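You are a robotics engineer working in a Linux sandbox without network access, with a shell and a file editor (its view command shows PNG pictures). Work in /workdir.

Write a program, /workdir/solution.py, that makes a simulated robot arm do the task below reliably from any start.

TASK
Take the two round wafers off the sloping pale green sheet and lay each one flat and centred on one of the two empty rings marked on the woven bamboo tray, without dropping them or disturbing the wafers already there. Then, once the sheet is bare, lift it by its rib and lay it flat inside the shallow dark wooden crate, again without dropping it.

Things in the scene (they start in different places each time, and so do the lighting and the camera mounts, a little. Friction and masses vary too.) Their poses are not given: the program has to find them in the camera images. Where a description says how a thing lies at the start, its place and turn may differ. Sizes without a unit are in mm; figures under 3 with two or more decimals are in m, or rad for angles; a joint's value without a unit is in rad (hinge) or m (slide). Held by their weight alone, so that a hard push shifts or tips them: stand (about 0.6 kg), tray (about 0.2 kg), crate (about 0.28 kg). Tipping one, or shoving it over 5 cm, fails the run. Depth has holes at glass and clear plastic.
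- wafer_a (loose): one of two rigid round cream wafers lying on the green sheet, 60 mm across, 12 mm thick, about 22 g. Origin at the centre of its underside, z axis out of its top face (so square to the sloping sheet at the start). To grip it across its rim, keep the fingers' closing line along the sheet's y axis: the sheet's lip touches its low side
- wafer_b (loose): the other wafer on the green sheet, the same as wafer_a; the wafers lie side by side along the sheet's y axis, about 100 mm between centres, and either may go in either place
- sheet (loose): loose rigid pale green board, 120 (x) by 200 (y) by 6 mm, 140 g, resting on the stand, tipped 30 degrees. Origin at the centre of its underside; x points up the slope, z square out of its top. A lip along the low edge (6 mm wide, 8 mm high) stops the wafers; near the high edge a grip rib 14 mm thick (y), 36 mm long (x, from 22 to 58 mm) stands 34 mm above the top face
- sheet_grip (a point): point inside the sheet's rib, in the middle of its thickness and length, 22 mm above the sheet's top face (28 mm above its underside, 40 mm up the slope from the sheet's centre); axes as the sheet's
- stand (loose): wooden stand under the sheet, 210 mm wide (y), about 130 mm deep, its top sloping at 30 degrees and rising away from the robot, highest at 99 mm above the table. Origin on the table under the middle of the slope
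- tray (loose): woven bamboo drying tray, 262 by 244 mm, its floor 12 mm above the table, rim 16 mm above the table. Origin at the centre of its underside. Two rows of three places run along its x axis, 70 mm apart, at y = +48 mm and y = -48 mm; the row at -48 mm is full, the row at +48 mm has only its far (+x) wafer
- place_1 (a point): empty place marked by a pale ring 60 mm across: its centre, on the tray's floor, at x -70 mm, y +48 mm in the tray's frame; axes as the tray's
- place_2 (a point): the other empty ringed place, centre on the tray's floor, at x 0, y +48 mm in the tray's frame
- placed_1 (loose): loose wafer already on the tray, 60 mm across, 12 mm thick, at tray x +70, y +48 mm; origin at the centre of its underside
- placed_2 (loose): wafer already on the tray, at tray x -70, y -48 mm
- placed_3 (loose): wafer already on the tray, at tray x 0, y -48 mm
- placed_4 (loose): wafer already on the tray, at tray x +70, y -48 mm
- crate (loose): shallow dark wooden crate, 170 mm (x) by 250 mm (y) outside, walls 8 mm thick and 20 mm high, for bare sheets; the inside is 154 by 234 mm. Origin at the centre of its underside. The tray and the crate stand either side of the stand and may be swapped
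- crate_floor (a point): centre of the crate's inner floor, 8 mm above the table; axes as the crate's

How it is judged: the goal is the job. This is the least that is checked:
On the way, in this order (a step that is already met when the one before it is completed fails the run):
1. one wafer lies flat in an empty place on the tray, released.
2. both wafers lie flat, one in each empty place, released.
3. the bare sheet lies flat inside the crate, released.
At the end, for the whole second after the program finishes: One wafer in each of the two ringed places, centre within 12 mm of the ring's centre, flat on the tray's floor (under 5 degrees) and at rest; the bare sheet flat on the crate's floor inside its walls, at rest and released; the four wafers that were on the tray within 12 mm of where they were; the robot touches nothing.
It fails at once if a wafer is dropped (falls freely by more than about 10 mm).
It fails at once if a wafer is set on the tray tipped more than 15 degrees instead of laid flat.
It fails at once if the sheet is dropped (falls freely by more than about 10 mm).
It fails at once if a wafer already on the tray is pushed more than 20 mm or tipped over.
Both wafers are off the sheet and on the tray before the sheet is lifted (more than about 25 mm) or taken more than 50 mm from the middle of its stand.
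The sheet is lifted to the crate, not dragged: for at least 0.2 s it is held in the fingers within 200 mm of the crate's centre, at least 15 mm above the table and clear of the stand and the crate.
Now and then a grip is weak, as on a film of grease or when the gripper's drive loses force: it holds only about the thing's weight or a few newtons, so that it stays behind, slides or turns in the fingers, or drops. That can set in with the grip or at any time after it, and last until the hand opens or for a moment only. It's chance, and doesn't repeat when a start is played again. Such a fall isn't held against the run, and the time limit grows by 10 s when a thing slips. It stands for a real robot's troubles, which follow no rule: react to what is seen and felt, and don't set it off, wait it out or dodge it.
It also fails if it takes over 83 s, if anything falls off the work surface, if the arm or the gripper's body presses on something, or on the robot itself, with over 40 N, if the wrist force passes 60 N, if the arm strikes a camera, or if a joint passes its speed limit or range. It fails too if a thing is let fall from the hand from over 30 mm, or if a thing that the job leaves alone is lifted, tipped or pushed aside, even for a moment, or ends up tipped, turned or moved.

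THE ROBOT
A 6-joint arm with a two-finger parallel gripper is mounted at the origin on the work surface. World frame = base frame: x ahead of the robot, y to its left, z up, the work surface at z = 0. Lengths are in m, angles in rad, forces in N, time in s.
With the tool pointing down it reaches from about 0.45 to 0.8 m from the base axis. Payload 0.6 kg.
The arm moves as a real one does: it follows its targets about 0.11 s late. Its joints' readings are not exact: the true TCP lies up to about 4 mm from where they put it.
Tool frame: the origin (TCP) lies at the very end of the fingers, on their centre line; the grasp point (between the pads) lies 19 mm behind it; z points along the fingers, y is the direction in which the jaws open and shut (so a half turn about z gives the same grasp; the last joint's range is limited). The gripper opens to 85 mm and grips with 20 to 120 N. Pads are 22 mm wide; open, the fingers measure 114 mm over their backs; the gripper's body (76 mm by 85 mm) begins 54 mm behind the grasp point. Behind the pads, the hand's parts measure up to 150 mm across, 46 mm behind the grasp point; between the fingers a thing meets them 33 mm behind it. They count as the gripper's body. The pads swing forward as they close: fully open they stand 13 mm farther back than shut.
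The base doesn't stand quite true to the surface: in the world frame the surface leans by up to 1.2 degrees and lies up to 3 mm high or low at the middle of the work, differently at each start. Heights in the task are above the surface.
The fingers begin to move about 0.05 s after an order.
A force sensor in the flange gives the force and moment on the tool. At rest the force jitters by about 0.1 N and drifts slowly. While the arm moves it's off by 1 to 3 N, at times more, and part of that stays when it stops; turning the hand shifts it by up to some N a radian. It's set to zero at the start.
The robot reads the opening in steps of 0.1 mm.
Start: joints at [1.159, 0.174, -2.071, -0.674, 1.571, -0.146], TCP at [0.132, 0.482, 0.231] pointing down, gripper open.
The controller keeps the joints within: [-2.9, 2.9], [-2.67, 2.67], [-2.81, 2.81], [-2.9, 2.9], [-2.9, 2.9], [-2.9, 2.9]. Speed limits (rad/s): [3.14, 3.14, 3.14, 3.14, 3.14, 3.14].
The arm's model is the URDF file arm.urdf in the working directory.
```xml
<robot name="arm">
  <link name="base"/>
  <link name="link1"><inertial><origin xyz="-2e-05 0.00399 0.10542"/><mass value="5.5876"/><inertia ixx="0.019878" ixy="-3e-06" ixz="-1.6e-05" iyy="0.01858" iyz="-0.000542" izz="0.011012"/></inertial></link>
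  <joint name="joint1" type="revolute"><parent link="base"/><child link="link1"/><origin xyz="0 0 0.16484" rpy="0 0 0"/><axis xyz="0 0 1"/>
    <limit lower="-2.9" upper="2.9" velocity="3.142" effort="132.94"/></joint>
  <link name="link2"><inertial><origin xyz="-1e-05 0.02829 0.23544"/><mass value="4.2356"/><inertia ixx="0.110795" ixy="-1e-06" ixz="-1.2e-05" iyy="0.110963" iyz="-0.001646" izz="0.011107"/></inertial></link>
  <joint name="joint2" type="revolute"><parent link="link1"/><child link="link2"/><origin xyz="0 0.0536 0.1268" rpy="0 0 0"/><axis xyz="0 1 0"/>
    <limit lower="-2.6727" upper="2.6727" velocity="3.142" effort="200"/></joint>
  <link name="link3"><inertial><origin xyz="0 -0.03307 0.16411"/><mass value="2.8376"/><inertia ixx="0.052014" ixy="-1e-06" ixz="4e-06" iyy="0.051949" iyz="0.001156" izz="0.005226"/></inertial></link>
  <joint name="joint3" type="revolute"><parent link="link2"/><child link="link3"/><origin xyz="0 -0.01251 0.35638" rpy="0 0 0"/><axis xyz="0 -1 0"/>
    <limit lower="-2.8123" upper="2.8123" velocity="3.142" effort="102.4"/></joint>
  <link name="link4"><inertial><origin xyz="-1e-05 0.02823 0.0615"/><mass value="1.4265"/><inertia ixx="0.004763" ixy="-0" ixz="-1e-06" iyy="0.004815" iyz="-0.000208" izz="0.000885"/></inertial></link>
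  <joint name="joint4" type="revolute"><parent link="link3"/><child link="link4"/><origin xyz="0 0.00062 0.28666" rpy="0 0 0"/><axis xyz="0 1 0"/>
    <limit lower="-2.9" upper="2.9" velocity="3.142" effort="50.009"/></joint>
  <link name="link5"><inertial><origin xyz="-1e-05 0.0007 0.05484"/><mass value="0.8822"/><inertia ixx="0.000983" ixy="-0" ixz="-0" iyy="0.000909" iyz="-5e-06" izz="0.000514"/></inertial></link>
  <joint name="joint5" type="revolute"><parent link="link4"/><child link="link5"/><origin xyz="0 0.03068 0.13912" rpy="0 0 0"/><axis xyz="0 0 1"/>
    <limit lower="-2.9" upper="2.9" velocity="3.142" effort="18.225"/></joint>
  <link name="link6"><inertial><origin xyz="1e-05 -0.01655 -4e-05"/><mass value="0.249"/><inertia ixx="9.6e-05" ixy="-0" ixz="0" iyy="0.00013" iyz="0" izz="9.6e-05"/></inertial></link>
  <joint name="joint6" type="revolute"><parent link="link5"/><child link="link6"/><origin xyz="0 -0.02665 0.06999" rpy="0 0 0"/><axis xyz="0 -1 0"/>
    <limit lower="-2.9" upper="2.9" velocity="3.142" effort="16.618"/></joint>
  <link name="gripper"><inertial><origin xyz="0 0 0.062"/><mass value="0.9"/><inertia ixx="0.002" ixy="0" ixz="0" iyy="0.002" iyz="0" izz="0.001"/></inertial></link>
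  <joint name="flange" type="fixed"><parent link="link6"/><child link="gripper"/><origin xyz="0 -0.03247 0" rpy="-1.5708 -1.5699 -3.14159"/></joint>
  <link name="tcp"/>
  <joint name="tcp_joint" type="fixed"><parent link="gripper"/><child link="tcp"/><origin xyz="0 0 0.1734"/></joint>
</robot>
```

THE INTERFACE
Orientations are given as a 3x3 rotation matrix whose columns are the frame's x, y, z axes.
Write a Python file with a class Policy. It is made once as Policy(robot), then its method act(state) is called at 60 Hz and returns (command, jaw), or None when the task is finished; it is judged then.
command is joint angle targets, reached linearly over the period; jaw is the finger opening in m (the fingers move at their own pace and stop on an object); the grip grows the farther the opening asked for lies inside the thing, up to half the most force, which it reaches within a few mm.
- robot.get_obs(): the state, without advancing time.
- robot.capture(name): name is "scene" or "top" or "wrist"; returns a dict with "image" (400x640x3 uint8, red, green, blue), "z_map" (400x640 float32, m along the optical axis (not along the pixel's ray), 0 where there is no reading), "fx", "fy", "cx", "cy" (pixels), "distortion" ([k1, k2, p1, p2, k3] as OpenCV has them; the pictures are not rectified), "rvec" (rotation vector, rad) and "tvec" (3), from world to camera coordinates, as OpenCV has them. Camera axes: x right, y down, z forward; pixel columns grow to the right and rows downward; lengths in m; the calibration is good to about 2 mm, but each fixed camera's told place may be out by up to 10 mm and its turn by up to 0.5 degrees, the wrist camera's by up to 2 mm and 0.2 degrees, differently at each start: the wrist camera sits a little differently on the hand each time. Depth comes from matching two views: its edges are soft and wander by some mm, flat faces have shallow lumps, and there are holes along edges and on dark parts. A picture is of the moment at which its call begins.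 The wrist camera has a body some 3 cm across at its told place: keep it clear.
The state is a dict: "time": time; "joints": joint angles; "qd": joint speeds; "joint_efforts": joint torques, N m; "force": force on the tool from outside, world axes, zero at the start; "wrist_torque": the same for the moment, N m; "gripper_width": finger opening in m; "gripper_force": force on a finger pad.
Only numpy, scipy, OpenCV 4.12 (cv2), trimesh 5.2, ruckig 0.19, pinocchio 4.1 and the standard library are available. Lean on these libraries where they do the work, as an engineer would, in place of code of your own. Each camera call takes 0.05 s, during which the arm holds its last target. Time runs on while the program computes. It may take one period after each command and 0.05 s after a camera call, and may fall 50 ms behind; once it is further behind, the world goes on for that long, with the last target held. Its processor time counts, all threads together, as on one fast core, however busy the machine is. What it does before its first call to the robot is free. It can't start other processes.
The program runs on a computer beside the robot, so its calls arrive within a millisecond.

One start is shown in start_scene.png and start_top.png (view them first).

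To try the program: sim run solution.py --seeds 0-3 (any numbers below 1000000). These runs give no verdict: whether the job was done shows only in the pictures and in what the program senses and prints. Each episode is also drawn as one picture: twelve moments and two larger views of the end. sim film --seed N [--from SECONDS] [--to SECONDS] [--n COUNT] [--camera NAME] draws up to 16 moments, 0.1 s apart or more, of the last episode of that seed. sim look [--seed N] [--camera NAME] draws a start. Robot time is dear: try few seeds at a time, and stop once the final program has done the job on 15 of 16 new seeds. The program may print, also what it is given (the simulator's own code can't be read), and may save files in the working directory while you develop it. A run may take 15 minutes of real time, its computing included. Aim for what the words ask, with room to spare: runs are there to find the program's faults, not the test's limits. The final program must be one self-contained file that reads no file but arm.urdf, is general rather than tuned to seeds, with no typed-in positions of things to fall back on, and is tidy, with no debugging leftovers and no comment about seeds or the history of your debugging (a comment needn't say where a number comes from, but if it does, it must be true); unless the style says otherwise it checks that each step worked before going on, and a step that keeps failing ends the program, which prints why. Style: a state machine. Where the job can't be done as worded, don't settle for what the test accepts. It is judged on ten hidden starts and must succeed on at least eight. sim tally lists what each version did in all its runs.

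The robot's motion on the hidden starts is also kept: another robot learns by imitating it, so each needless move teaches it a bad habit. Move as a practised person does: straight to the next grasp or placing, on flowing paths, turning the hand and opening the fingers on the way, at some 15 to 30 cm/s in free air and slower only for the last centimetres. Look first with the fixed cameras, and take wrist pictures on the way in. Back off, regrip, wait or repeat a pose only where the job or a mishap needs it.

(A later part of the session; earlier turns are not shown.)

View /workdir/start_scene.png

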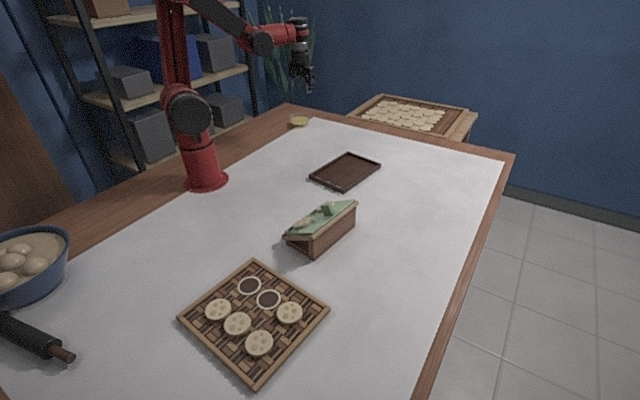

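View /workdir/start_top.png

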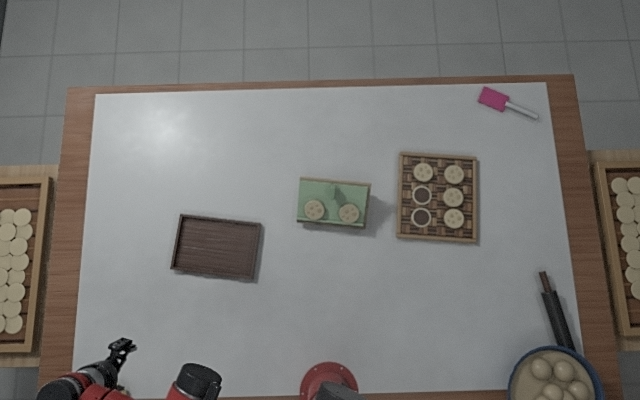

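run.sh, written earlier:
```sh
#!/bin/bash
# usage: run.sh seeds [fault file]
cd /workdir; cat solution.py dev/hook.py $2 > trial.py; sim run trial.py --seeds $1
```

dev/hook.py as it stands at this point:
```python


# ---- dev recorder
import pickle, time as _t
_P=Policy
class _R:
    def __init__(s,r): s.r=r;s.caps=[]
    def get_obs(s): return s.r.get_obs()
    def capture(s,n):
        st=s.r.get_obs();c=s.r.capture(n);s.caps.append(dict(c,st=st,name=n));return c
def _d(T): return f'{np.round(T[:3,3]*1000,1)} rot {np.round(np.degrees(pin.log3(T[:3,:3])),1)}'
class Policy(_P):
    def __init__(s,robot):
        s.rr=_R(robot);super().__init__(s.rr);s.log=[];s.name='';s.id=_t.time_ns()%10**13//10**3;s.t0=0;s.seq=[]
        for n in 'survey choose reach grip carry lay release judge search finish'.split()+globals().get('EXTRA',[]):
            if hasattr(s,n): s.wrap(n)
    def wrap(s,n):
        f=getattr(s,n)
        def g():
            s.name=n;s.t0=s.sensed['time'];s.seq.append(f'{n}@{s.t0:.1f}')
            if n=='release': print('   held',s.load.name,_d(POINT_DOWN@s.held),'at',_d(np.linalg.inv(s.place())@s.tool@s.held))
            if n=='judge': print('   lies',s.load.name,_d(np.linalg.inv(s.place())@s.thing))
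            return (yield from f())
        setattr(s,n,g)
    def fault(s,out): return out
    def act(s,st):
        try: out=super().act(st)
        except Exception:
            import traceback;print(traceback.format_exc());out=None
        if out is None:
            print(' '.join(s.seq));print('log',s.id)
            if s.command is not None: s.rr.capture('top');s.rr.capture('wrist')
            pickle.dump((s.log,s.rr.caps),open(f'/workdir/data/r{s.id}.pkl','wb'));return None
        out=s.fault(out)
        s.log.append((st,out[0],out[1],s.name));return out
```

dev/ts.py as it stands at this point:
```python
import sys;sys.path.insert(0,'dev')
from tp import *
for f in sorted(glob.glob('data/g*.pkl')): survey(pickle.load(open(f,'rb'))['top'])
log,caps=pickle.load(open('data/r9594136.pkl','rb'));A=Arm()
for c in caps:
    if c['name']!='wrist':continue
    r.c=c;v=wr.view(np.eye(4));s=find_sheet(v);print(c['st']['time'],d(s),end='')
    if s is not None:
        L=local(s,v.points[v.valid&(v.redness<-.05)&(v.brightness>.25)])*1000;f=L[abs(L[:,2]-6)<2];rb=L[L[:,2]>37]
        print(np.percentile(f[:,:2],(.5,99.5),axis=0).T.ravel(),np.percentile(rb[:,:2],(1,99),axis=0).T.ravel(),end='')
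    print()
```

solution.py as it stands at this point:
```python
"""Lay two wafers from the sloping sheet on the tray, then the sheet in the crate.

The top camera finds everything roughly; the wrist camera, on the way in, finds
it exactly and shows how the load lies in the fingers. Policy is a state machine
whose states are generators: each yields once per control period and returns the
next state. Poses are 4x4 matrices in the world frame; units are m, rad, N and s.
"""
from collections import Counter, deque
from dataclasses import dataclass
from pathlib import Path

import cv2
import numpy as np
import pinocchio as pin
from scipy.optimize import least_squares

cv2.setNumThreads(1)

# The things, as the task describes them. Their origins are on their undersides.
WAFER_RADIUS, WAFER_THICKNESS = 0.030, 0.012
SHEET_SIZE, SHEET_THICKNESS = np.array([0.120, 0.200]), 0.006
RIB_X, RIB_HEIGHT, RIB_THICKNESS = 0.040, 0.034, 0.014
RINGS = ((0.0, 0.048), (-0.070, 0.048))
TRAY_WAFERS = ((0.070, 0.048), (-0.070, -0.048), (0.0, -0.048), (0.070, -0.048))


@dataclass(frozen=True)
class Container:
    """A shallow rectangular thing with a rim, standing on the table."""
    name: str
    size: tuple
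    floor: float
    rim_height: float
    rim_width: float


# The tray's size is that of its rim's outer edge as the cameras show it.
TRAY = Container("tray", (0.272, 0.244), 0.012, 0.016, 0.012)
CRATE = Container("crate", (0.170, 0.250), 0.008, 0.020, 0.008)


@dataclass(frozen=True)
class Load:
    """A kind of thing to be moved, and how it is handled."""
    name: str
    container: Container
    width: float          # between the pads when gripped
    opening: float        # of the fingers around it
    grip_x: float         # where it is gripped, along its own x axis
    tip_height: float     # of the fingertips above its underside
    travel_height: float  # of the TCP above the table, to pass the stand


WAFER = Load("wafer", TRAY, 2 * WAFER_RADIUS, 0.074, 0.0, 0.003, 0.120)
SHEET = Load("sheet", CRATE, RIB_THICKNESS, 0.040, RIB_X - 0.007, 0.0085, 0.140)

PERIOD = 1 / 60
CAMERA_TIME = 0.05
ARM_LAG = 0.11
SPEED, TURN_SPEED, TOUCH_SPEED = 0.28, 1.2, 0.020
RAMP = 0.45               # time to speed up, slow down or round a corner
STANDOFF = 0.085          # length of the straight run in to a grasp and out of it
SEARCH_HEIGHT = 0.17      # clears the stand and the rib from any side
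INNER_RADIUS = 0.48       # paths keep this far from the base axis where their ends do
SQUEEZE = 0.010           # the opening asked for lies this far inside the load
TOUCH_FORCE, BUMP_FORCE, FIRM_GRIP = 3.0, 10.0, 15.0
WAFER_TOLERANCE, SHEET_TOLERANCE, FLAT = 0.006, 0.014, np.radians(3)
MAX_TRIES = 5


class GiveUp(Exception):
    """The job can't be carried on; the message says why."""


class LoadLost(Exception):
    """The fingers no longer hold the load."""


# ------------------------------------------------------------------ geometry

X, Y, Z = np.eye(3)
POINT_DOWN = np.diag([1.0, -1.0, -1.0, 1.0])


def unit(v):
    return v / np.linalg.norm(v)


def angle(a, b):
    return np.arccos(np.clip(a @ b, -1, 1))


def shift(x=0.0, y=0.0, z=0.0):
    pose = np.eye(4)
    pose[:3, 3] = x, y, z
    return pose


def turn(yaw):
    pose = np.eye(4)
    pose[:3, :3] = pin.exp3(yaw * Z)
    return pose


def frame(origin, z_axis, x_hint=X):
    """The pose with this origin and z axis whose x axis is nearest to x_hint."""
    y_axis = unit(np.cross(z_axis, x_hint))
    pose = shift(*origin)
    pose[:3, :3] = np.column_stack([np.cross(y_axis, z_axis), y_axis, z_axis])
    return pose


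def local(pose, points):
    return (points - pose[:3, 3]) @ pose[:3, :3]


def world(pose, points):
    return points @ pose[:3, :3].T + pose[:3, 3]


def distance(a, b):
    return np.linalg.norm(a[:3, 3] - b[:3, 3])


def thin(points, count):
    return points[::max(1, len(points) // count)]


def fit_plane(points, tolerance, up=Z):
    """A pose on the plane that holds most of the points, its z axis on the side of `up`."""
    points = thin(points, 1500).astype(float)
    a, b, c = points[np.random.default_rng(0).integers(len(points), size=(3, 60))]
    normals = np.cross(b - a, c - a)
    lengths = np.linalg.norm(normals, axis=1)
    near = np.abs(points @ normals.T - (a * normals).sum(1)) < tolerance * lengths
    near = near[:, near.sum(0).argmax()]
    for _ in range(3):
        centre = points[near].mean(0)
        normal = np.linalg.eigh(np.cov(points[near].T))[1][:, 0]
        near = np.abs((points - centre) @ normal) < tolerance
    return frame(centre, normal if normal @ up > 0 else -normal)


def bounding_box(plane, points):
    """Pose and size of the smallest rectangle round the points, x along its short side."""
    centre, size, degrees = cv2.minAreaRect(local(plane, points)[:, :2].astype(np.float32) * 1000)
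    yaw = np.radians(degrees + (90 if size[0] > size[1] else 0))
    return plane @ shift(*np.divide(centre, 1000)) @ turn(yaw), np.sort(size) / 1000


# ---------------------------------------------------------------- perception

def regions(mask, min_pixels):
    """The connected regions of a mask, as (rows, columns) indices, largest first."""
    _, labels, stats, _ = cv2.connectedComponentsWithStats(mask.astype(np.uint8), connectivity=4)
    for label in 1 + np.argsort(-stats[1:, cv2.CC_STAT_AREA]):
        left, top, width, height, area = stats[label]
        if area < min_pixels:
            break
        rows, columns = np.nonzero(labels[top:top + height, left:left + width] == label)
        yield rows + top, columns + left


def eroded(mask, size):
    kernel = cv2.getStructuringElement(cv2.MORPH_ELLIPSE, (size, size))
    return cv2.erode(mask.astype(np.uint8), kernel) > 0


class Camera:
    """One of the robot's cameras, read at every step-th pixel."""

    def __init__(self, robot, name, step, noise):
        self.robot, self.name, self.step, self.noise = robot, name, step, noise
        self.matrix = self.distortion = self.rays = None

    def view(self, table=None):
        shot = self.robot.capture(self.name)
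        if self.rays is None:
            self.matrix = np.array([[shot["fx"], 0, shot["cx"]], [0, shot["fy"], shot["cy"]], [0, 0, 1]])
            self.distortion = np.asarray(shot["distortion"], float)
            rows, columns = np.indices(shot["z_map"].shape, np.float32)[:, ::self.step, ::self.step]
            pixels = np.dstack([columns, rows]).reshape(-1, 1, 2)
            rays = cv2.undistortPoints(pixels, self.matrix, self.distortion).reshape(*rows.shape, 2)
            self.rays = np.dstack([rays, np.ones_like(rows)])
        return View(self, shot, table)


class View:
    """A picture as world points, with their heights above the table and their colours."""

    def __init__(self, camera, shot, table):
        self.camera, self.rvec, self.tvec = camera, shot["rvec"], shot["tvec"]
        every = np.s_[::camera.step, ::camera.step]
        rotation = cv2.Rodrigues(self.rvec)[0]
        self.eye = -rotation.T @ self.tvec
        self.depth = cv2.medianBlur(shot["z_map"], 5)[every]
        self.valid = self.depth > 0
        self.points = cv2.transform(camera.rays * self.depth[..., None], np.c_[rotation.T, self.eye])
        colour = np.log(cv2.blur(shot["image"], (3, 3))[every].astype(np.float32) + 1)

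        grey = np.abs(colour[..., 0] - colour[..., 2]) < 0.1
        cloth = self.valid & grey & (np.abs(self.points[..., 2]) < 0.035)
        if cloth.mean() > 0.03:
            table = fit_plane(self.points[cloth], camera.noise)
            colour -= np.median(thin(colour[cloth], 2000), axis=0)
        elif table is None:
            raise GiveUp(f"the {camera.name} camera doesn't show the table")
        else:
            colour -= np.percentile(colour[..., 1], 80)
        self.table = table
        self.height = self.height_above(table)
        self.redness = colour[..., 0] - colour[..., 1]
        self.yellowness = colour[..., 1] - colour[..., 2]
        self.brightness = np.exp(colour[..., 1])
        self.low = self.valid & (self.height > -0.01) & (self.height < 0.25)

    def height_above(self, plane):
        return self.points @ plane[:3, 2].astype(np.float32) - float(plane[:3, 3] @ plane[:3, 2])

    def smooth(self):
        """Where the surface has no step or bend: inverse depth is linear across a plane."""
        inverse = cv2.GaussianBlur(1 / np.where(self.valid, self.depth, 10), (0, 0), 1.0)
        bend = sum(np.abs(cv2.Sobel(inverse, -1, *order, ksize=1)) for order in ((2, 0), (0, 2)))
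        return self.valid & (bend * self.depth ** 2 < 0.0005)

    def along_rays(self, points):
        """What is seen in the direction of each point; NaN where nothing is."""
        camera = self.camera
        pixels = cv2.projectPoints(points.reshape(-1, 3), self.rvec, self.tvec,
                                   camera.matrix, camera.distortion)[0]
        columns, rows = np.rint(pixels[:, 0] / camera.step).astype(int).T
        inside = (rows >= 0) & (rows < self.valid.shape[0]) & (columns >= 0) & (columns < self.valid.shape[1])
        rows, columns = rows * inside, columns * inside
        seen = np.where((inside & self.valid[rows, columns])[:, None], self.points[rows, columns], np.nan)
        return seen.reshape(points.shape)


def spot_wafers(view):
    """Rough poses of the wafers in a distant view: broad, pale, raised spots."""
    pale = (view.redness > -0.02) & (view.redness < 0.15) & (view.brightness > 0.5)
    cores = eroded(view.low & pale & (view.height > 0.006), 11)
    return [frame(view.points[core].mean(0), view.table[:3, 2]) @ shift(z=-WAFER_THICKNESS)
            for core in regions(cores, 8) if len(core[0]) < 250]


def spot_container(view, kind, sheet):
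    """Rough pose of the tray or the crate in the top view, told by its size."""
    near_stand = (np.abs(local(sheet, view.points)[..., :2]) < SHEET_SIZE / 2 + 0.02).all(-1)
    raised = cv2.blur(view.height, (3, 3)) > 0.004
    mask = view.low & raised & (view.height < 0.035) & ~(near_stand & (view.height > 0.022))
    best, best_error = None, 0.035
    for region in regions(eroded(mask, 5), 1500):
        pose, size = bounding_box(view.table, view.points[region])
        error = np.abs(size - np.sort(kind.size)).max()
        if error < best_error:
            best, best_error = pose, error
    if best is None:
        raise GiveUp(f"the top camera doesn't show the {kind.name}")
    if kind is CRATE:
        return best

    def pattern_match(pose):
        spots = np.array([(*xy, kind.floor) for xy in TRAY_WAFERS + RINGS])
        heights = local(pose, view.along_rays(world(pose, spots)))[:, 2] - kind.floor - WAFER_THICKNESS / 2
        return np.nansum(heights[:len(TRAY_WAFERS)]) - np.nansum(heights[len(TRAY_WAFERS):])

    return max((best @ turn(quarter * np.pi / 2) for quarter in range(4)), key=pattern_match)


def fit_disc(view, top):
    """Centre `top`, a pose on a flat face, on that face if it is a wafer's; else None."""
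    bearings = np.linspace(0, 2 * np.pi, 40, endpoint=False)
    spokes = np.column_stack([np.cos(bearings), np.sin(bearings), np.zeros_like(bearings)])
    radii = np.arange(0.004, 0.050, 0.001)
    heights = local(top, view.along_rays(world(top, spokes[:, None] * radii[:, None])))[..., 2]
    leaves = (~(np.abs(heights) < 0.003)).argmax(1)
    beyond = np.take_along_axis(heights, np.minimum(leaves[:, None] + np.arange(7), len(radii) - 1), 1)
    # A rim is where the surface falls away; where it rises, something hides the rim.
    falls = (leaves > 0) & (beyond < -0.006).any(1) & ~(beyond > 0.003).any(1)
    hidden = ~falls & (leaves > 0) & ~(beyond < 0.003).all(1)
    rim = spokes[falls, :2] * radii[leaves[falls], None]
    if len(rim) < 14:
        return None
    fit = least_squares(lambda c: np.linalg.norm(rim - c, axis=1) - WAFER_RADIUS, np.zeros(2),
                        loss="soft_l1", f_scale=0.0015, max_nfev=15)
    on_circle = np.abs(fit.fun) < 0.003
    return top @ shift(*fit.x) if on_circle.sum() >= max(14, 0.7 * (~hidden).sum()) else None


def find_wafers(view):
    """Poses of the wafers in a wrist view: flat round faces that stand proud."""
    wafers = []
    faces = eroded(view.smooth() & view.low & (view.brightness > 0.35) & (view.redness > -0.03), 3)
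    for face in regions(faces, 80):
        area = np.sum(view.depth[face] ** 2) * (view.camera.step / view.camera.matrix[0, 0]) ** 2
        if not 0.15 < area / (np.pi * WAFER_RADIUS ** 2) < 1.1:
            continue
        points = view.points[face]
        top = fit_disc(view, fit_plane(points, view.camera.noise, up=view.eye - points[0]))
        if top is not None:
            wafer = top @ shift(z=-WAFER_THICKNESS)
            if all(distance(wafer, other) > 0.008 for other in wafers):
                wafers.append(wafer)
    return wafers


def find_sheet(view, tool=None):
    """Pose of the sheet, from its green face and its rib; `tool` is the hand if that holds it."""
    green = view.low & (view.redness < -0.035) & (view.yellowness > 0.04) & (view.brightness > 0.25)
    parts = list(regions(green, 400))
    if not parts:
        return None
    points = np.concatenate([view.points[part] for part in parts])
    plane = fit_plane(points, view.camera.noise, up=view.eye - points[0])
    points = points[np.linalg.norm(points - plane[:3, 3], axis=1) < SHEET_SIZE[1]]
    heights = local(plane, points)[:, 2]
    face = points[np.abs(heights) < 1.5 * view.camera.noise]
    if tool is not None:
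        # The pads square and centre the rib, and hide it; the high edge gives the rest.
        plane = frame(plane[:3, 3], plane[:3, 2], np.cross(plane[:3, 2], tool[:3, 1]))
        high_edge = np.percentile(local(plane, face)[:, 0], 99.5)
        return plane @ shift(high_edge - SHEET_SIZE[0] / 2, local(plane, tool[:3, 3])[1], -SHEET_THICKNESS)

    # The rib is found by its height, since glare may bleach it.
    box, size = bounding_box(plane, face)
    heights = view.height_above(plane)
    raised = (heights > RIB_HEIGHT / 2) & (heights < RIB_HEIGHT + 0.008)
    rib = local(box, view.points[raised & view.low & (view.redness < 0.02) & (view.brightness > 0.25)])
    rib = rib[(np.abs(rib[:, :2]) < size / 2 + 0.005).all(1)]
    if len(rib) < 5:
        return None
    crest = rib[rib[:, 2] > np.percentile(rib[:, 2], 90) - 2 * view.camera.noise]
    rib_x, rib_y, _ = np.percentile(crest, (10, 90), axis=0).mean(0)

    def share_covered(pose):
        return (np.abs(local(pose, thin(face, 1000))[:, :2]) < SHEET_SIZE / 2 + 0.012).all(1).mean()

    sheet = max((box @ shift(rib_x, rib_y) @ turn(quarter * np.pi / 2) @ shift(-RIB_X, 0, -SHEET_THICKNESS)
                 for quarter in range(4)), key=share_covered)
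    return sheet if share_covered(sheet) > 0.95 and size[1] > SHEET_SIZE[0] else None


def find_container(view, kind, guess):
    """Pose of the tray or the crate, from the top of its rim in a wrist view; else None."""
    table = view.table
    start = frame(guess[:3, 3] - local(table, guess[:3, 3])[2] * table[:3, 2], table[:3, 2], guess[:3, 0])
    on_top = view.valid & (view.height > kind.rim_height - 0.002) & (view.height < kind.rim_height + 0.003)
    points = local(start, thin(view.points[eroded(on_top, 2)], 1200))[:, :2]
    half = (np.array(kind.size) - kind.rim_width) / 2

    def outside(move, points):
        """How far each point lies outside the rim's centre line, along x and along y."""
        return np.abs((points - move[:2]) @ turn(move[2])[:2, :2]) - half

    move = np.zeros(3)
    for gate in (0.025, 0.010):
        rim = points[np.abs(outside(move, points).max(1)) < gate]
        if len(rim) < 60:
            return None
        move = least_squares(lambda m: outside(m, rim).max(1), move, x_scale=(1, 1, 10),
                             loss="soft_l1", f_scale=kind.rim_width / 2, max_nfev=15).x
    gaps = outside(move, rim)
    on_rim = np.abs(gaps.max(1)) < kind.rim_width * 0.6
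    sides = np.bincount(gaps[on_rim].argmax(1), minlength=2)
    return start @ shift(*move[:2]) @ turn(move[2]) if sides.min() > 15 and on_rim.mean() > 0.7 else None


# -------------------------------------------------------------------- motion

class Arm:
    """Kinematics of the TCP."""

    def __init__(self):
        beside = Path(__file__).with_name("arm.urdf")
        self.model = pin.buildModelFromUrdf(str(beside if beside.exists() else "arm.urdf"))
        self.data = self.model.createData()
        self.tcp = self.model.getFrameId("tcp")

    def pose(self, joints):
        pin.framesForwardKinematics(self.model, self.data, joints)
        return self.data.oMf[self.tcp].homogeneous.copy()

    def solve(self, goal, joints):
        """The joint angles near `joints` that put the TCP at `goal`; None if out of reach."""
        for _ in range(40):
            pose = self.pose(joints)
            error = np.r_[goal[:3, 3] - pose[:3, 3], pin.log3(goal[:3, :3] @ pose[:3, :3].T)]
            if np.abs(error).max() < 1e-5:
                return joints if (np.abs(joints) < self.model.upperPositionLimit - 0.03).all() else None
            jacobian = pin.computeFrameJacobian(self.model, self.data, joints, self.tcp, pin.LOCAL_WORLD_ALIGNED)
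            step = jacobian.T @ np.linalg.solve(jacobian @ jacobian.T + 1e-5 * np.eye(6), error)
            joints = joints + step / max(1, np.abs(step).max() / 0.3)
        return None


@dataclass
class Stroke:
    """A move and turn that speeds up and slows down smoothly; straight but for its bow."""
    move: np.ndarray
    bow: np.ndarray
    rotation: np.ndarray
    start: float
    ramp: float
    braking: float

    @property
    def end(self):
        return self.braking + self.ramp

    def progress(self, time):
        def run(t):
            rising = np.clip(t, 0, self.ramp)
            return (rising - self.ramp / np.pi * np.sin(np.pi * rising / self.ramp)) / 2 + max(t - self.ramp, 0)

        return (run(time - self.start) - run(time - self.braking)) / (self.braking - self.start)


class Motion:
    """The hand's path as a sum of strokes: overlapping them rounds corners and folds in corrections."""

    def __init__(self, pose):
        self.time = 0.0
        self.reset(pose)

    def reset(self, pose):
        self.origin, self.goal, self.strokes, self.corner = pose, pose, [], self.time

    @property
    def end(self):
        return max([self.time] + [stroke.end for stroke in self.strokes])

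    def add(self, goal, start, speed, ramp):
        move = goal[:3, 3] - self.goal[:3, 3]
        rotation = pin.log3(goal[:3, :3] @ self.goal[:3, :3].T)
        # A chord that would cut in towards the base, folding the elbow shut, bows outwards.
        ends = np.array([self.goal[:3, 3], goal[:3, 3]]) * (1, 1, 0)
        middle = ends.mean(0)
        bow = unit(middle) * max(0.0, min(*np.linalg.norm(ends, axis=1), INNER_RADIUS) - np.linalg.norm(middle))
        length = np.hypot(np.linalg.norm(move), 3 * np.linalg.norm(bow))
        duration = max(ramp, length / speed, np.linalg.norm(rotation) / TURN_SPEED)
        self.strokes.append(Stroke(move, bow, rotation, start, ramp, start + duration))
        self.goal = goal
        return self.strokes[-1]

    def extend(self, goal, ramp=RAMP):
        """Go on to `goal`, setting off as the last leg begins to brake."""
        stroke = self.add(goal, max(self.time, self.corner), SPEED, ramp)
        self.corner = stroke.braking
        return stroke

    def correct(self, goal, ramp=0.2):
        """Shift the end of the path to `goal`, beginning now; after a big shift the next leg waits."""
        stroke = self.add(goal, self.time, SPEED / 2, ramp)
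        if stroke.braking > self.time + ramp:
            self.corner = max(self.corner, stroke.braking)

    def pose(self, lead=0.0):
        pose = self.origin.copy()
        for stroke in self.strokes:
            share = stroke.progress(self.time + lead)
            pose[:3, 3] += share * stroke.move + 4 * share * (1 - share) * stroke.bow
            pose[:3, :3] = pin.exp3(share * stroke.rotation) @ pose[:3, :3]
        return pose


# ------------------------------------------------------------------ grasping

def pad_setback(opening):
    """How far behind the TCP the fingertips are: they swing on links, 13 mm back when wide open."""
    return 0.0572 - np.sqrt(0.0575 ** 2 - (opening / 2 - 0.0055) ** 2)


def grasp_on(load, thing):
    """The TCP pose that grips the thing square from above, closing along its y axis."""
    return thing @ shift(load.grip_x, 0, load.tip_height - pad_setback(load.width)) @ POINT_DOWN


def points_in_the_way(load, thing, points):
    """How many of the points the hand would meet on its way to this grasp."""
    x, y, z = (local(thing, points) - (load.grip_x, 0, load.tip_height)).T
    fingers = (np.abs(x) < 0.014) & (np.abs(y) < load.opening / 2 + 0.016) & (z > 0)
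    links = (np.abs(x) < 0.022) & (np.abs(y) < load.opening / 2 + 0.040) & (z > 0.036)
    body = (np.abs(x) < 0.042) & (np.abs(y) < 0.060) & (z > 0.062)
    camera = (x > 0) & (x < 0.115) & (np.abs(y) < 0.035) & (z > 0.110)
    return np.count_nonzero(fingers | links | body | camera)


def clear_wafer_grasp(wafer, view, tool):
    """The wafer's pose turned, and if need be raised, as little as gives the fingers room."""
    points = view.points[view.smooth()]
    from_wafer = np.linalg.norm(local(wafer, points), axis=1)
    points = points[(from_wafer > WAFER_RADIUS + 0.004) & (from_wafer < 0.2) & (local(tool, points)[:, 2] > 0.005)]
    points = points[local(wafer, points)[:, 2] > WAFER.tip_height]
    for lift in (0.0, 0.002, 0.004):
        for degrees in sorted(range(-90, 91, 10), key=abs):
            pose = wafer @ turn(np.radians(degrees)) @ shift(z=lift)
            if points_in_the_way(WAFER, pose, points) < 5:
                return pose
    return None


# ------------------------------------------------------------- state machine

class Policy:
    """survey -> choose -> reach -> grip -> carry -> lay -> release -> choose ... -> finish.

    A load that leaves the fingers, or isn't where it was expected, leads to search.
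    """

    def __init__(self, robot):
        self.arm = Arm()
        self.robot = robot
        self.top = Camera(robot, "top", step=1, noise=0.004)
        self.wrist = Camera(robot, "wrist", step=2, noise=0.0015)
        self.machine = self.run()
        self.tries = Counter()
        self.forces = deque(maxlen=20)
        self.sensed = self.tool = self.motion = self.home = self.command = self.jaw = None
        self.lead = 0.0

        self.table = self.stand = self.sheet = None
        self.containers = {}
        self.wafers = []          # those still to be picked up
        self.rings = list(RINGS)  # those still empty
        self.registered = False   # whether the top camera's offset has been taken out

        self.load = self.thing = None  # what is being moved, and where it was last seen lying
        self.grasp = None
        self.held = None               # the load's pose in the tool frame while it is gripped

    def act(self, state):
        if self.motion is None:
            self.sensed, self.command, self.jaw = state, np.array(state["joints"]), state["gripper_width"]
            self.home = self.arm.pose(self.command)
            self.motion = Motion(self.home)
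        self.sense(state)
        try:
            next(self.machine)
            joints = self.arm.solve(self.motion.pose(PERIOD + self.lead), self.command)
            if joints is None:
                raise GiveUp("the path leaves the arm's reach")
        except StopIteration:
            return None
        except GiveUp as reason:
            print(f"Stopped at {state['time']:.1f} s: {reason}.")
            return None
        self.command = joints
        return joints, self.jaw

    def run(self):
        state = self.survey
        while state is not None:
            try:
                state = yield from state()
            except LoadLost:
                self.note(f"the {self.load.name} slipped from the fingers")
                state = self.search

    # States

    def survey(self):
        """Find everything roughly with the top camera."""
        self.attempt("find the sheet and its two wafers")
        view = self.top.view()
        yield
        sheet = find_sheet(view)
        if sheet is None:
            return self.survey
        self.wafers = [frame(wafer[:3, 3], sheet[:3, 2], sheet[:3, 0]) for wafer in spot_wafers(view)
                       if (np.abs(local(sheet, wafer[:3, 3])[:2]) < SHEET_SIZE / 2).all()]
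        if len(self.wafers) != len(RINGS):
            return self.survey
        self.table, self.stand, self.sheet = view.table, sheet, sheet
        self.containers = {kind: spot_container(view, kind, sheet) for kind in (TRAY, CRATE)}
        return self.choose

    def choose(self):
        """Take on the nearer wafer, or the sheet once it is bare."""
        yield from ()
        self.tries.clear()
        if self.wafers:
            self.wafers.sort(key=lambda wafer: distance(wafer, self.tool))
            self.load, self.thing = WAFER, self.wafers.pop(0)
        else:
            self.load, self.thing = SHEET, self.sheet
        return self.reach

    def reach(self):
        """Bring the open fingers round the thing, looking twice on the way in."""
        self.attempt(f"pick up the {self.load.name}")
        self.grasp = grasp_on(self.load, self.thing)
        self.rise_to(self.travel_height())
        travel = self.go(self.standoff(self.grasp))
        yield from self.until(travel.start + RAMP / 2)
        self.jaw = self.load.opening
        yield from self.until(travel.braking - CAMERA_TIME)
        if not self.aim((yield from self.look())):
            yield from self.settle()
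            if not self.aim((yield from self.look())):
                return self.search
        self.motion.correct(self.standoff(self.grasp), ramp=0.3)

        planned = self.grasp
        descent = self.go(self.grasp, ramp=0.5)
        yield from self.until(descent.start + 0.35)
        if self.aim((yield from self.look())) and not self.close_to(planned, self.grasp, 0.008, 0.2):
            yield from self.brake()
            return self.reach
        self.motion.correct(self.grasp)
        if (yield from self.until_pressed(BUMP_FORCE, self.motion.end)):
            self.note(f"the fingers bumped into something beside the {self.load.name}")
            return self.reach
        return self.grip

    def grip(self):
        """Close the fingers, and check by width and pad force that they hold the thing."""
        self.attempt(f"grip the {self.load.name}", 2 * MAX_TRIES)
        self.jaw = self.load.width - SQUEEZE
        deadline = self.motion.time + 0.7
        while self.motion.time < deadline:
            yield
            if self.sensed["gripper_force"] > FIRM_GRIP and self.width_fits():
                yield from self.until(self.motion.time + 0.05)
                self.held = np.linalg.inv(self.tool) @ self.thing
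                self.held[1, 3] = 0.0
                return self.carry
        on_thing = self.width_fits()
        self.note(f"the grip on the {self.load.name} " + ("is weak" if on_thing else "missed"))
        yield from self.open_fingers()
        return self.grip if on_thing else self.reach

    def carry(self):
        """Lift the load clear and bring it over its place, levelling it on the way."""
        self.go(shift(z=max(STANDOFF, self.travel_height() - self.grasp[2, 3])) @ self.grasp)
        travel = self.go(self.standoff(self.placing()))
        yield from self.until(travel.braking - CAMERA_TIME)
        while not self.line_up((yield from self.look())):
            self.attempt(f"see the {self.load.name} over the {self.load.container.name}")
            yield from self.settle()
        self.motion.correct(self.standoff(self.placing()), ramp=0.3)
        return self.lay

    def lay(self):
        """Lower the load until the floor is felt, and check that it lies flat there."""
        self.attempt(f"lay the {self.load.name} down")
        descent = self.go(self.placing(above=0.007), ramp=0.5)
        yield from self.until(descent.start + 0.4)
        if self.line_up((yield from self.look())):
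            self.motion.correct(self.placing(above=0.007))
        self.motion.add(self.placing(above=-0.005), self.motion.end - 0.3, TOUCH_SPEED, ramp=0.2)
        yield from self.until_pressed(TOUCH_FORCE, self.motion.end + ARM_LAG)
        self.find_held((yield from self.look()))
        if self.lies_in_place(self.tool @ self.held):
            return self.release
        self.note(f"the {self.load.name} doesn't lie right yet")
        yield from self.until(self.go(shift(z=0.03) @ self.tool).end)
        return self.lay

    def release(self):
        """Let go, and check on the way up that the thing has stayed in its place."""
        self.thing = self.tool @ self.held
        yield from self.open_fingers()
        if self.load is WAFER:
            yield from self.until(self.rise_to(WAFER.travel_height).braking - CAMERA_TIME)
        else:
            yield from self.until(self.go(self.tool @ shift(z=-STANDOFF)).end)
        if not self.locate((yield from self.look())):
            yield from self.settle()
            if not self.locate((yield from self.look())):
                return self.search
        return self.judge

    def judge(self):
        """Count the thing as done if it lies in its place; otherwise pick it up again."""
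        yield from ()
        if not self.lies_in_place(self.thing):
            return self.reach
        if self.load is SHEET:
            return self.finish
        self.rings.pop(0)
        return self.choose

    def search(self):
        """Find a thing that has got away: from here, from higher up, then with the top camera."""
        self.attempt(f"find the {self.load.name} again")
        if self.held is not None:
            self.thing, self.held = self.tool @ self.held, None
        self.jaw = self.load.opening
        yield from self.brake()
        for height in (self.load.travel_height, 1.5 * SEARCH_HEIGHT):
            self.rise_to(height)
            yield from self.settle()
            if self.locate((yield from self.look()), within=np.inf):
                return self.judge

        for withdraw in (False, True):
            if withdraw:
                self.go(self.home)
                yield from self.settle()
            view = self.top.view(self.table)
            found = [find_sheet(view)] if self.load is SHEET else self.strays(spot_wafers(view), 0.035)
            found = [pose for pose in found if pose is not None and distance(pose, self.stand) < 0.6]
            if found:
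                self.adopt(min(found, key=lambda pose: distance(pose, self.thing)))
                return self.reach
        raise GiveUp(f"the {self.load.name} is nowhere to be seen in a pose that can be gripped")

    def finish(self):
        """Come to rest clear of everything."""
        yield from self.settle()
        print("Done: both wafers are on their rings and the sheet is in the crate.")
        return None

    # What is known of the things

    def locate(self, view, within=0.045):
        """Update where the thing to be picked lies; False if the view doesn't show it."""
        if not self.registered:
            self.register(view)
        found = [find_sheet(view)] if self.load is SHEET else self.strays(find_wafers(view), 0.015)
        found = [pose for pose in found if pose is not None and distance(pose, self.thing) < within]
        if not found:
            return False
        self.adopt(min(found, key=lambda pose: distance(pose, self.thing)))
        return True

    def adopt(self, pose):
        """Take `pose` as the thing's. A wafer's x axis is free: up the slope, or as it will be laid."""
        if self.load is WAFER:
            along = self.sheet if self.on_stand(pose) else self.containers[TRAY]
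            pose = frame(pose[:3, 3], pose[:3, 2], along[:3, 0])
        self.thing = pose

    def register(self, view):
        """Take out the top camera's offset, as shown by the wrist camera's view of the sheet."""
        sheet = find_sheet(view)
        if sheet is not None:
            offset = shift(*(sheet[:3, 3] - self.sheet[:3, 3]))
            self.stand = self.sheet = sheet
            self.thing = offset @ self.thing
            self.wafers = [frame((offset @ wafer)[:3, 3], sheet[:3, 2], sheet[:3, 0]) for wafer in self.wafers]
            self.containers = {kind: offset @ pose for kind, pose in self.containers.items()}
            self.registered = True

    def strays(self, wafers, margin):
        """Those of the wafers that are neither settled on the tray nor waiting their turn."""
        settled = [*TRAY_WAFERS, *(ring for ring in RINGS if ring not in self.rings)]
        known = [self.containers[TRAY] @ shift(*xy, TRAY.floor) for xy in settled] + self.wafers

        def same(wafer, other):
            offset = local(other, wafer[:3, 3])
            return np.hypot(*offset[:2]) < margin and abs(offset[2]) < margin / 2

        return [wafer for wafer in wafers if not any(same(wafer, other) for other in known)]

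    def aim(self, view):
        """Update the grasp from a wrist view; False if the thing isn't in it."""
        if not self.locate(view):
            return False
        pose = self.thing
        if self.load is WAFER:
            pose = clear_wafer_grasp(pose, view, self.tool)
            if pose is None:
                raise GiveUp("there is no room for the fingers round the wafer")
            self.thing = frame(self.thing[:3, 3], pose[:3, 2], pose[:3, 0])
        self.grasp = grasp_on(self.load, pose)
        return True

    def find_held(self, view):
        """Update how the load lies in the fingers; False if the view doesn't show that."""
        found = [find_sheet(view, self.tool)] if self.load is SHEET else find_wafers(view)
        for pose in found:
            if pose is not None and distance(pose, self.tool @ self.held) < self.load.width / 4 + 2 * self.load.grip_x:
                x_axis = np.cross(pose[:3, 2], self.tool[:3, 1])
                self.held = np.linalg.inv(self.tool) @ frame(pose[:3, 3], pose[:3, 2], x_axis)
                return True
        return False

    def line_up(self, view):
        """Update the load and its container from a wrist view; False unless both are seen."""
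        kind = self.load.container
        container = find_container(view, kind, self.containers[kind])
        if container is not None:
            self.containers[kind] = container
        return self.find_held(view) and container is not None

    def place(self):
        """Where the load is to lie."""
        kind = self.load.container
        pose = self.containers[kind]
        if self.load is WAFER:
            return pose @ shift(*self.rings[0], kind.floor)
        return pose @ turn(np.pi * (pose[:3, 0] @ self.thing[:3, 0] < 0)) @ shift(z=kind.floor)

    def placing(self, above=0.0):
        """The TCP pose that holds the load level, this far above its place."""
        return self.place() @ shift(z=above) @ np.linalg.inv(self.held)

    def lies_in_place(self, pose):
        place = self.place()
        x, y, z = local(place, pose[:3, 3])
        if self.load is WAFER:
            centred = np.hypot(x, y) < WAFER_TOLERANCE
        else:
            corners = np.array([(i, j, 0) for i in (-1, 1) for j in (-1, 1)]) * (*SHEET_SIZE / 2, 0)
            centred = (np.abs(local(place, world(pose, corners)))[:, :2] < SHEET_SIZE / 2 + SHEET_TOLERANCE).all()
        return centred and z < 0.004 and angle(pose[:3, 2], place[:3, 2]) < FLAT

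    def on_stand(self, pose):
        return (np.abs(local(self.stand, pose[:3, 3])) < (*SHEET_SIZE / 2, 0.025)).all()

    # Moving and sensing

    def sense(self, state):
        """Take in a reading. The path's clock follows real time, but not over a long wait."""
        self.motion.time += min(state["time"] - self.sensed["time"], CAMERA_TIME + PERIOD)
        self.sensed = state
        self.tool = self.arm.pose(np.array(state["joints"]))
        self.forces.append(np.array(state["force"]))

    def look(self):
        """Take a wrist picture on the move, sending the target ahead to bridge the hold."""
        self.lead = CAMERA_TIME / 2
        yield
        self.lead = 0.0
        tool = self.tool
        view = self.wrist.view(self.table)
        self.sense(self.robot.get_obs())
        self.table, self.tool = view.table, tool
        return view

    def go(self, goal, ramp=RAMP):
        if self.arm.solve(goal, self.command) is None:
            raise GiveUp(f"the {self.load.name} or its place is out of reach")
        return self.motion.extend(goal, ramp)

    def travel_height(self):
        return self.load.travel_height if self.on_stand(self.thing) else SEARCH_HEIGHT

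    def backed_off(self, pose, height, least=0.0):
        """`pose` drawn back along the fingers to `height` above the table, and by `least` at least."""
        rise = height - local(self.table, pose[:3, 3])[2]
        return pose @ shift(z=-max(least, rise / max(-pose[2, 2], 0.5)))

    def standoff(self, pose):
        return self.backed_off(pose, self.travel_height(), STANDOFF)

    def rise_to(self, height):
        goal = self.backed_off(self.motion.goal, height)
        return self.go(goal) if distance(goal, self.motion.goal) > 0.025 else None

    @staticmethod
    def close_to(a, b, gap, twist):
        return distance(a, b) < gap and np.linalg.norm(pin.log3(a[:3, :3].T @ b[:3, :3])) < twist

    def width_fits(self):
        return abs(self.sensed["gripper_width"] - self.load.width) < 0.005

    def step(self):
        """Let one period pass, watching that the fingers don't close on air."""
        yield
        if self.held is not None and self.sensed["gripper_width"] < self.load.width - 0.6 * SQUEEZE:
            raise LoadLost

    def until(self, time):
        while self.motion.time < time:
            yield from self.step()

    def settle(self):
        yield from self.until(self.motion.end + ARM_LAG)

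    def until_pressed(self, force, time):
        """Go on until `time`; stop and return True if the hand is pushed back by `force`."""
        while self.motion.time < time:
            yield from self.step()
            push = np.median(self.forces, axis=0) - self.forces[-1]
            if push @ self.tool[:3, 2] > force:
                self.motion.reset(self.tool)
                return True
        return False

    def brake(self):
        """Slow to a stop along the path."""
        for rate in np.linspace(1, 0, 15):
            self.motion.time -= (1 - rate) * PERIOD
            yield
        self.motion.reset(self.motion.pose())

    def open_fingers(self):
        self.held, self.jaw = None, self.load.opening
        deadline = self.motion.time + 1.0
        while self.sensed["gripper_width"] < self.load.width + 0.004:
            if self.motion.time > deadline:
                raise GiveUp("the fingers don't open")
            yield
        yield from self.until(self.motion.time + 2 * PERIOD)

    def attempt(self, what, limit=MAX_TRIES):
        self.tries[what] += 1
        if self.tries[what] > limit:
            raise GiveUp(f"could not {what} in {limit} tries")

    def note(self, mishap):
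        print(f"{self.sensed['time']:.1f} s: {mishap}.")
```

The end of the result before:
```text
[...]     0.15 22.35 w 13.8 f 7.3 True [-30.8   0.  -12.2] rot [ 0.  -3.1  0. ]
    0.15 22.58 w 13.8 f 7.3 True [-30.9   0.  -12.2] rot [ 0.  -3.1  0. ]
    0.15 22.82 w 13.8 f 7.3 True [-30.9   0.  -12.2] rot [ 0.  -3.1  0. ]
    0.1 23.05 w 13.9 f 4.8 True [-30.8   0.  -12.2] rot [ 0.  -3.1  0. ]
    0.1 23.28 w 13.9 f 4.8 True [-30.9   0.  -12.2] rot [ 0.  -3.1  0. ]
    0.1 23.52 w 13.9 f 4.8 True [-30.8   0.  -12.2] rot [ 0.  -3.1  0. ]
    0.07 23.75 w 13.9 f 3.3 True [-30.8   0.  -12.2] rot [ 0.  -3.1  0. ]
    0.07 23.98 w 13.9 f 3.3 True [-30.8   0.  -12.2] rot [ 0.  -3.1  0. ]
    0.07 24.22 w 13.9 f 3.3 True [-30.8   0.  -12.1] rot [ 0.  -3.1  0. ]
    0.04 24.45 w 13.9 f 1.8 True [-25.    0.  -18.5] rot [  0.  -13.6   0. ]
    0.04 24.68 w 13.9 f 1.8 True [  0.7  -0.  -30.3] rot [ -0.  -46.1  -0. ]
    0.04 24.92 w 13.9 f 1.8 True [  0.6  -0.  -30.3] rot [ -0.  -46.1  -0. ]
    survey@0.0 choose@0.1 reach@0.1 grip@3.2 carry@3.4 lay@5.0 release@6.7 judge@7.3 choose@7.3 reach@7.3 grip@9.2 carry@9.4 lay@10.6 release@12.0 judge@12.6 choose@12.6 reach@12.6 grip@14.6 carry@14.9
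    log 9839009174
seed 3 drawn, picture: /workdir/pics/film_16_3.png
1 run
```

```bash
cd /workdir; rm data/r9839009174.pkl; python3 - <<'E'
s=open('solution.py').read()
def rep(a,b):
    global s
    assert s.count(a)==1,a
    s=s.replace(a,b)
def between(a,b,new):
    global s
    i=s.index(a);j=s.index(b,i);s=s[:i]+new+s[j:]
between('    def carry(self):','    def judge(self):','''    def carry(self):
        """Lift the load clear and, if the grip holds, bring it over its place, levelling it on the way."""
        lift = self.go(shift(z=max(STANDOFF, self.travel_height() - self.grasp[2, 3])) @ self.grasp, ramp=0.5)
        as_gripped = self.held
        while self.motion.time < lift.braking - 2 * CAMERA_TIME and self.grip_is_firm():
            yield from self.step()
        if self.grip_is_firm():
            self.find_held((yield from self.look()))
        if not (self.grip_is_firm() and self.close_to(as_gripped, self.held, 0.005, 0.05)):
            self.note(f"the {self.load.name} is slipping, so it goes back for a fresh grip")
            self.putting_back = True
            yield from self.brake()
            return self.lay

        travel = self.go(self.standoff(self.placing()))
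        yield from self.until(travel.braking - CAMERA_TIME)
        while not self.line_up((yield from self.look())):
            self.attempt(f"see the {self.load.name} over the {self.load.container.name}")
            yield from self.settle()
        self.motion.correct(self.standoff(self.placing()), ramp=0.3)
        return self.lay

    def lay(self):
        """Lower the load until it is felt to touch."""
        self.attempt(f"lay the {self.load.name} down", 2 * MAX_TRIES)
        planned = self.placing(above=0.007)
        descent = self.go(planned, ramp=0.5)
        yield from self.until(descent.start + 0.4)
        self.line_up((yield from self.look()))
        if not self.close_to(planned, self.placing(above=0.007), 0.015, 0.15):
            yield from self.brake()
            return self.lay
        self.motion.correct(self.placing(above=0.007))
        arrival = self.motion.end
        self.motion.add(self.placing(above=-0.005), arrival - 0.3, TOUCH_SPEED, ramp=0.2)
        if not (yield from self.until_pressed(BUMP_FORCE, arrival - 0.1)):
            yield from self.until_pressed(TOUCH_FORCE, self.motion.end + ARM_LAG)
        return self.inspect

    def inspect(self):
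        """Check that the load lies flat in its place before it is let go."""
        self.find_held((yield from self.look()))
        pose = self.tool @ self.held
        if self.lies_in_place(pose):
            return self.regrip if self.putting_back else self.release
        if self.load is SHEET and self.lies_in_place(pose @ about_low_edge(-self.droop(pose))):
            return self.flatten
        self.note(f"the {self.load.name} doesn't lie right yet")
        self.jaw = self.load.width - SQUEEZE
        yield from self.until(self.go(shift(z=0.025) @ self.tool, ramp=0.3).end)
        self.line_up((yield from self.look()))
        self.go(self.placing(above=0.025), ramp=0.3)
        return self.lay

    def flatten(self):
        """Ease the grip and let a drooping sheet, standing on its low edge, swing flat between the pads."""
        self.attempt("bring the drooping sheet flat")
        self.jaw = SHEET.width - EASED_SQUEEZE
        start, sheet = self.tool, self.tool @ self.held
        pivot = world(start, -PAD_PIVOT * Z)
        swing = self.droop(sheet) + 0.02
        for part in np.linspace(0, swing, 2 + int(abs(swing) / 0.25))[1:]:
            moved = world(sheet @ about_low_edge(-part), local(sheet, pivot))
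            self.go(shift(*(moved - pivot)) @ start, ramp=0.3)
        yield from self.until_pressed(BUMP_FORCE, self.motion.end + ARM_LAG)
        return self.inspect

    def regrip(self):
        """Open the fingers on a thing that has been put back, and square them up to it again."""
        self.thing, self.putting_back = self.tool @ self.held, False
        yield from self.open_fingers()
        self.grasp = grasp_on(self.load, self.thing)
        self.go(self.grasp, ramp=0.2)
        yield from self.until_pressed(BUMP_FORCE, self.motion.end)
        return self.grip

    def release(self):
        """Let go, and check on the way up that the thing has stayed in its place."""
        self.thing = self.tool @ self.held
        yield from self.open_fingers()
        if self.load is WAFER:
            rise = self.go(self.backed_off(self.tool, WAFER.travel_height))
            yield from self.until(rise.braking - CAMERA_TIME)
        else:
            yield from self.until(self.go(self.tool @ shift(z=-STANDOFF)).end)
        return self.judge if self.locate((yield from self.look())) else self.search

''')
between('''        if self.held is not None:
            self.thing, self.held''','''        for withdraw in''','''        if self.held is not None:
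            self.thing = self.tool @ self.held
        self.held, self.putting_back, self.jaw = None, False, self.load.opening
        yield from self.brake()
        for height in (self.load.travel_height, 1.5 * SEARCH_HEIGHT):
            self.rise_to(height)
            yield from self.until(max(self.motion.end + ARM_LAG, self.motion.time + FALL_TIME))
            view = yield from self.look()
            self.find_own_container(view)
            if self.locate(view, within=np.inf):
                return self.judge

''')
rep('self.strays(spot_wafers(view), 0.035)','self.strays(spot_wafers(view), 0.035, 0.03)')
rep('''        found = [find_sheet(view)] if self.load is SHEET else self.strays(find_wafers(view), 0.015)
''','''        if self.load is SHEET:
            found = [find_sheet(view)]
        else:
            wafers = find_wafers(view)
            self.wafers = [next((frame(seen[:3, 3], seen[:3, 2], waiting[:3, 0]) for seen in wafers
                                 if distance(seen, waiting) < 0.02), waiting) for waiting in self.wafers]
            found = self.strays(wafers, 0.025, 0.007)
''')
rep('def strays(self, wafers, margin):','def strays(self, wafers, sideways, upwards):')
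rep('< margin and abs(offset[2]) < margin / 2','< sideways and abs(offset[2]) < upwards')
between('    def line_up(self','    def lies_in_place','''    def find_own_container(self, view):
        """Update the pose of the load's container; False if the view doesn't show enough of it."""
        kind = self.load.container
        pose = find_container(view, kind, self.containers[kind])
        if pose is not None:
            self.containers[kind] = pose
        return pose is not None

    def line_up(self, view):
        """Update the load and its container from a wrist view; False unless both are seen."""
        return all([self.find_held(view), self.find_own_container(view)])

    def place(self):
        """Where the load is to lie."""
        if self.putting_back:
            return self.thing @ shift(x=0.002)  # just off the lip
        kind = self.load.container
        pose = self.containers[kind]
        if self.load is WAFER:
            return pose @ shift(*self.rings[0], kind.floor)
        return pose @ turn(np.pi * (pose[:3, 0] @ self.thing[:3, 0] < 0)) @ shift(z=kind.floor)

    def placing(self, above=0.0):
        """The TCP pose that holds the load level this far above its place.

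        A sheet that has turned too far for the wrist to make up comes down low edge first.
        """
        pose = self.place() @ shift(z=above)
        turned = np.arcsin((POINT_DOWN @ self.held)[2, 0])
        if self.load is SHEET and turned > np.radians(10):
            pose = pose @ about_low_edge(turned)
        elif abs(turned) > np.radians(40):
            raise GiveUp(f"the {self.load.name} has turned too far in the fingers to be laid flat")
        return pose @ np.linalg.inv(self.held)

    def droop(self, sheet):
        """By what angle the sheet's low edge hangs, compared with lying in its place."""
        return np.arcsin(sheet[:3, 0] @ self.place()[:3, 2])

''')
rep('z < 0.004 and','z < 0.005 and')
rep('''        return self.load.travel_height if self.on_stand(self.thing) else SEARCH_HEIGHT
''','''        """How high to move: higher than usual if the stand is between the thing and its container."""
        x, y, _ = local(self.stand, self.thing[:3, 3])
        side = np.sign(local(self.stand, self.containers[self.load.container][:3, 3])[1])
        cut_off = not self.on_stand(self.thing) and x > -SHEET_SIZE[0] / 2 and y * side < 0.15
        return SEARCH_HEIGHT if cut_off else self.load.travel_height
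''')
rep('''        return self.go(goal) if distance(goal, self.motion.goal) > 0.025 else None
''','''        if distance(goal, self.motion.goal) > 0.025:
            self.go(goal)
''')
rep('''    def step(self):''','''    def grip_is_firm(self):
        return self.sensed["gripper_force"] > FIRM_GRIP and self.width_fits()

    def step(self):''')
rep('''            if self.sensed["gripper_force"] > FIRM_GRIP and self.width_fits():
''','''            if self.grip_is_firm():
''')
rep('np.linspace(1, 0, 15)','np.linspace(1, 0, 9)')
rep('''        self.held = None               #''','''        self.putting_back = False      # whether its place is, for now, where it was picked up
        self.held = None               #''')
rep('''TOUCH_FORCE, BUMP''','''EASED_SQUEEZE = 0.00012   # gives a few newtons: bears the sheet but lets it be swung
PAD_PIVOT = 0.012         # the sheet swings about a point this far behind the TCP
FALL_TIME = 0.3           # for a fallen thing to come to rest
TOUCH_FORCE, BUMP''')
rep('0.006, 0.014, np.radians(3)','0.006, 0.015, np.radians(3)')
rep('''def points_in_the_way(''','''def about_low_edge(droop):
    """The sheet's move, in its own frame, that tips it up about its low edge."""
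    tip = np.eye(4)
    tip[:3, :3] = pin.exp3(-droop * Y)
    return shift(x=-SHEET_SIZE[0] / 2) @ tip @ shift(x=SHEET_SIZE[0] / 2)


def points_in_the_way(''')
open('solution.py','w').write(s)

h=open('dev/hook.py').read()
h=h.replace("'survey choose reach grip carry lay release judge search finish'","'survey choose reach grip carry lay inspect flatten regrip release judge search finish'")
h=h.replace("pickle.dump((s.log,s.rr.caps),","pickle.dump((s.log,[dict(c,z_map=(c['z_map']*20000).clip(0,65535).astype(np.uint16),image=cv2.imencode('.jpg',c['image'],[1,98])[1]) for c in s.rr.caps[:1]+s.rr.caps[1:][-40:]]),")
h=h.replace("            if n=='release'","            if n in('flatten','regrip'): print('   ',n,_d(POINT_DOWN@s.held),'at',_d(np.linalg.inv(s.place())@s.tool@s.held))\n            if n=='release'")
h=h.replace("print(' '.join(s.seq));","Q=np.abs([l[0]['qd'] for l in s.log] or [[0]]);print(' '.join(s.seq),'| qd',Q.max().round(2),s.log[Q.max(1).argmax()][0]['time'] if s.log else 0);")
open('dev/hook.py','w').write(h)
for f in('dev/plot.py','dev/tr.py'):
    t=open(f).read().replace("A=Arm()","A=Arm()\nfor c in caps:\n    if c['z_map'].dtype==np.uint16: c['z_map']=c['z_map'].astype(np.float32)/20000;c['image']=cv2.imdecode(c['image'],1)",1);open(f,'w').write(t)
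E
cat > dev/fault.py <<'E'

class Policy(Policy):
    """FAULTS: list of (grip number, seconds after carry starts, duration or None, depth mm)."""
    def fault(s,out):
        if not hasattr(s,'n'): s.n=0;s.prev='';s.tc=None;s.zero=0
        if s.name=='carry' and s.prev!='carry': s.n+=1;s.tc=s.sensed['time'];s.zero=0
        s.prev=s.name
        if s.held is None: s.tc=None
        for n,t,dur,depth in FAULTS:
            if n==s.n and s.tc is not None and t<=s.sensed['time']-s.tc<t+(dur or 99):
                s.zero=s.zero+1 if s.sensed['gripper_force']<.03 else (0 if s.zero<6 else s.zero)
                if s.zero<6: return out[0],s.load.width-depth/1000
        return out
E
cat > dev/frun.sh <<'E'
#!/bin/bash
cd /workdir; (echo "FAULTS=$2"; cat dev/fault.py) > dev/_f.py; dev/run.sh $1-$1 dev/_f.py
E
chmod +x dev/frun.sh
dev/frun.sh 3 "[(1,0.1,None,0.01),(4,0.1,None,0.03),(5,1.0,None,0.036)]"
```

```text
seed 3: ran (27.91 s, 0.12 s of it while the program computed)
  peaks (forces smoothed over 0.04 s; joint_speed as a share of its limit): {'wrist_N': 6.82, 'joint_speed': 0.75}
  printed:
    3.6 s: the wafer is slipping, so it goes back for a fresh grip.
    4.0 s: the wafer slipped from the fingers.
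       lies wafer [-91.4 317.9  48.7] rot [  4.3 -29.7  18.2]
       held wafer [ 1.2 -0.5  0.9] rot [ 0.1  0.1 -0. ] at [ 0.5  0.  -0.5] rot [-0.1 -0.   0. ]
       lies wafer [ 0.1  0.1 -0.5] rot [-0.  -0.2  0. ]
       held wafer [-0.6 -0.5  0.4] rot [ 0.1  0.4 -0. ] at [ 0.3 -0.1 -0.6] rot [-0.1  0.1  0. ]
       lies wafer [ 0.1  0.  -0.6] rot [ 0.1 -0.1 -0. ]
    18.4 s: the sheet is slipping, so it goes back for a fresh grip.
        regrip [-32.1   0.  -12.5] rot [ 0.  -3.8  0. ] at [-0.9 -0.  -0.1] rot [-0.  0.  0.]
        flatten [-17.1   0.  -25.4] rot [  0.  -26.6   0. ] at [-12.2  -0.2  26.6] rot [ -0.  -26.5   0. ]
       held sheet [-34.5  -0.  -12.8] rot [-0.   0.2  0. ] at [-7.6  0.1 -0.5] rot [0.  0.1 0. ]
       lies sheet [-8.  -0.6 -0.4] rot [ 0.   0.1 -0.1]
    Done: both wafers are on their rings and the sheet is in the crate.
    survey@0.0 choose@0.1 reach@0.1 grip@3.2 carry@3.4 lay@3.8 search@4.0 judge@5.2 reach@5.2 grip@6.7 carry@6.9 lay@8.6 inspect@9.9 release@10.0 judge@10.6 choose@10.6 reach@10.6 grip@12.4 carry@12.6 lay@13.9 inspect@15.2 release@15.3 judge@15.9 choose@15.9 reach@15.9 grip@17.9 carry@18.2 lay@18.6 inspect@19.8 regrip@19.9 grip@20.4 carry@20.7 lay@22.4 inspect@24.1 flatten@24.1 inspect@25.1 release@25.2 judge@26.3 finish@26.3 | qd 2.14 11.5
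    log 9983156480
seed 3 drawn, picture: /workdir/pics/film_17_3.png
1 run
```

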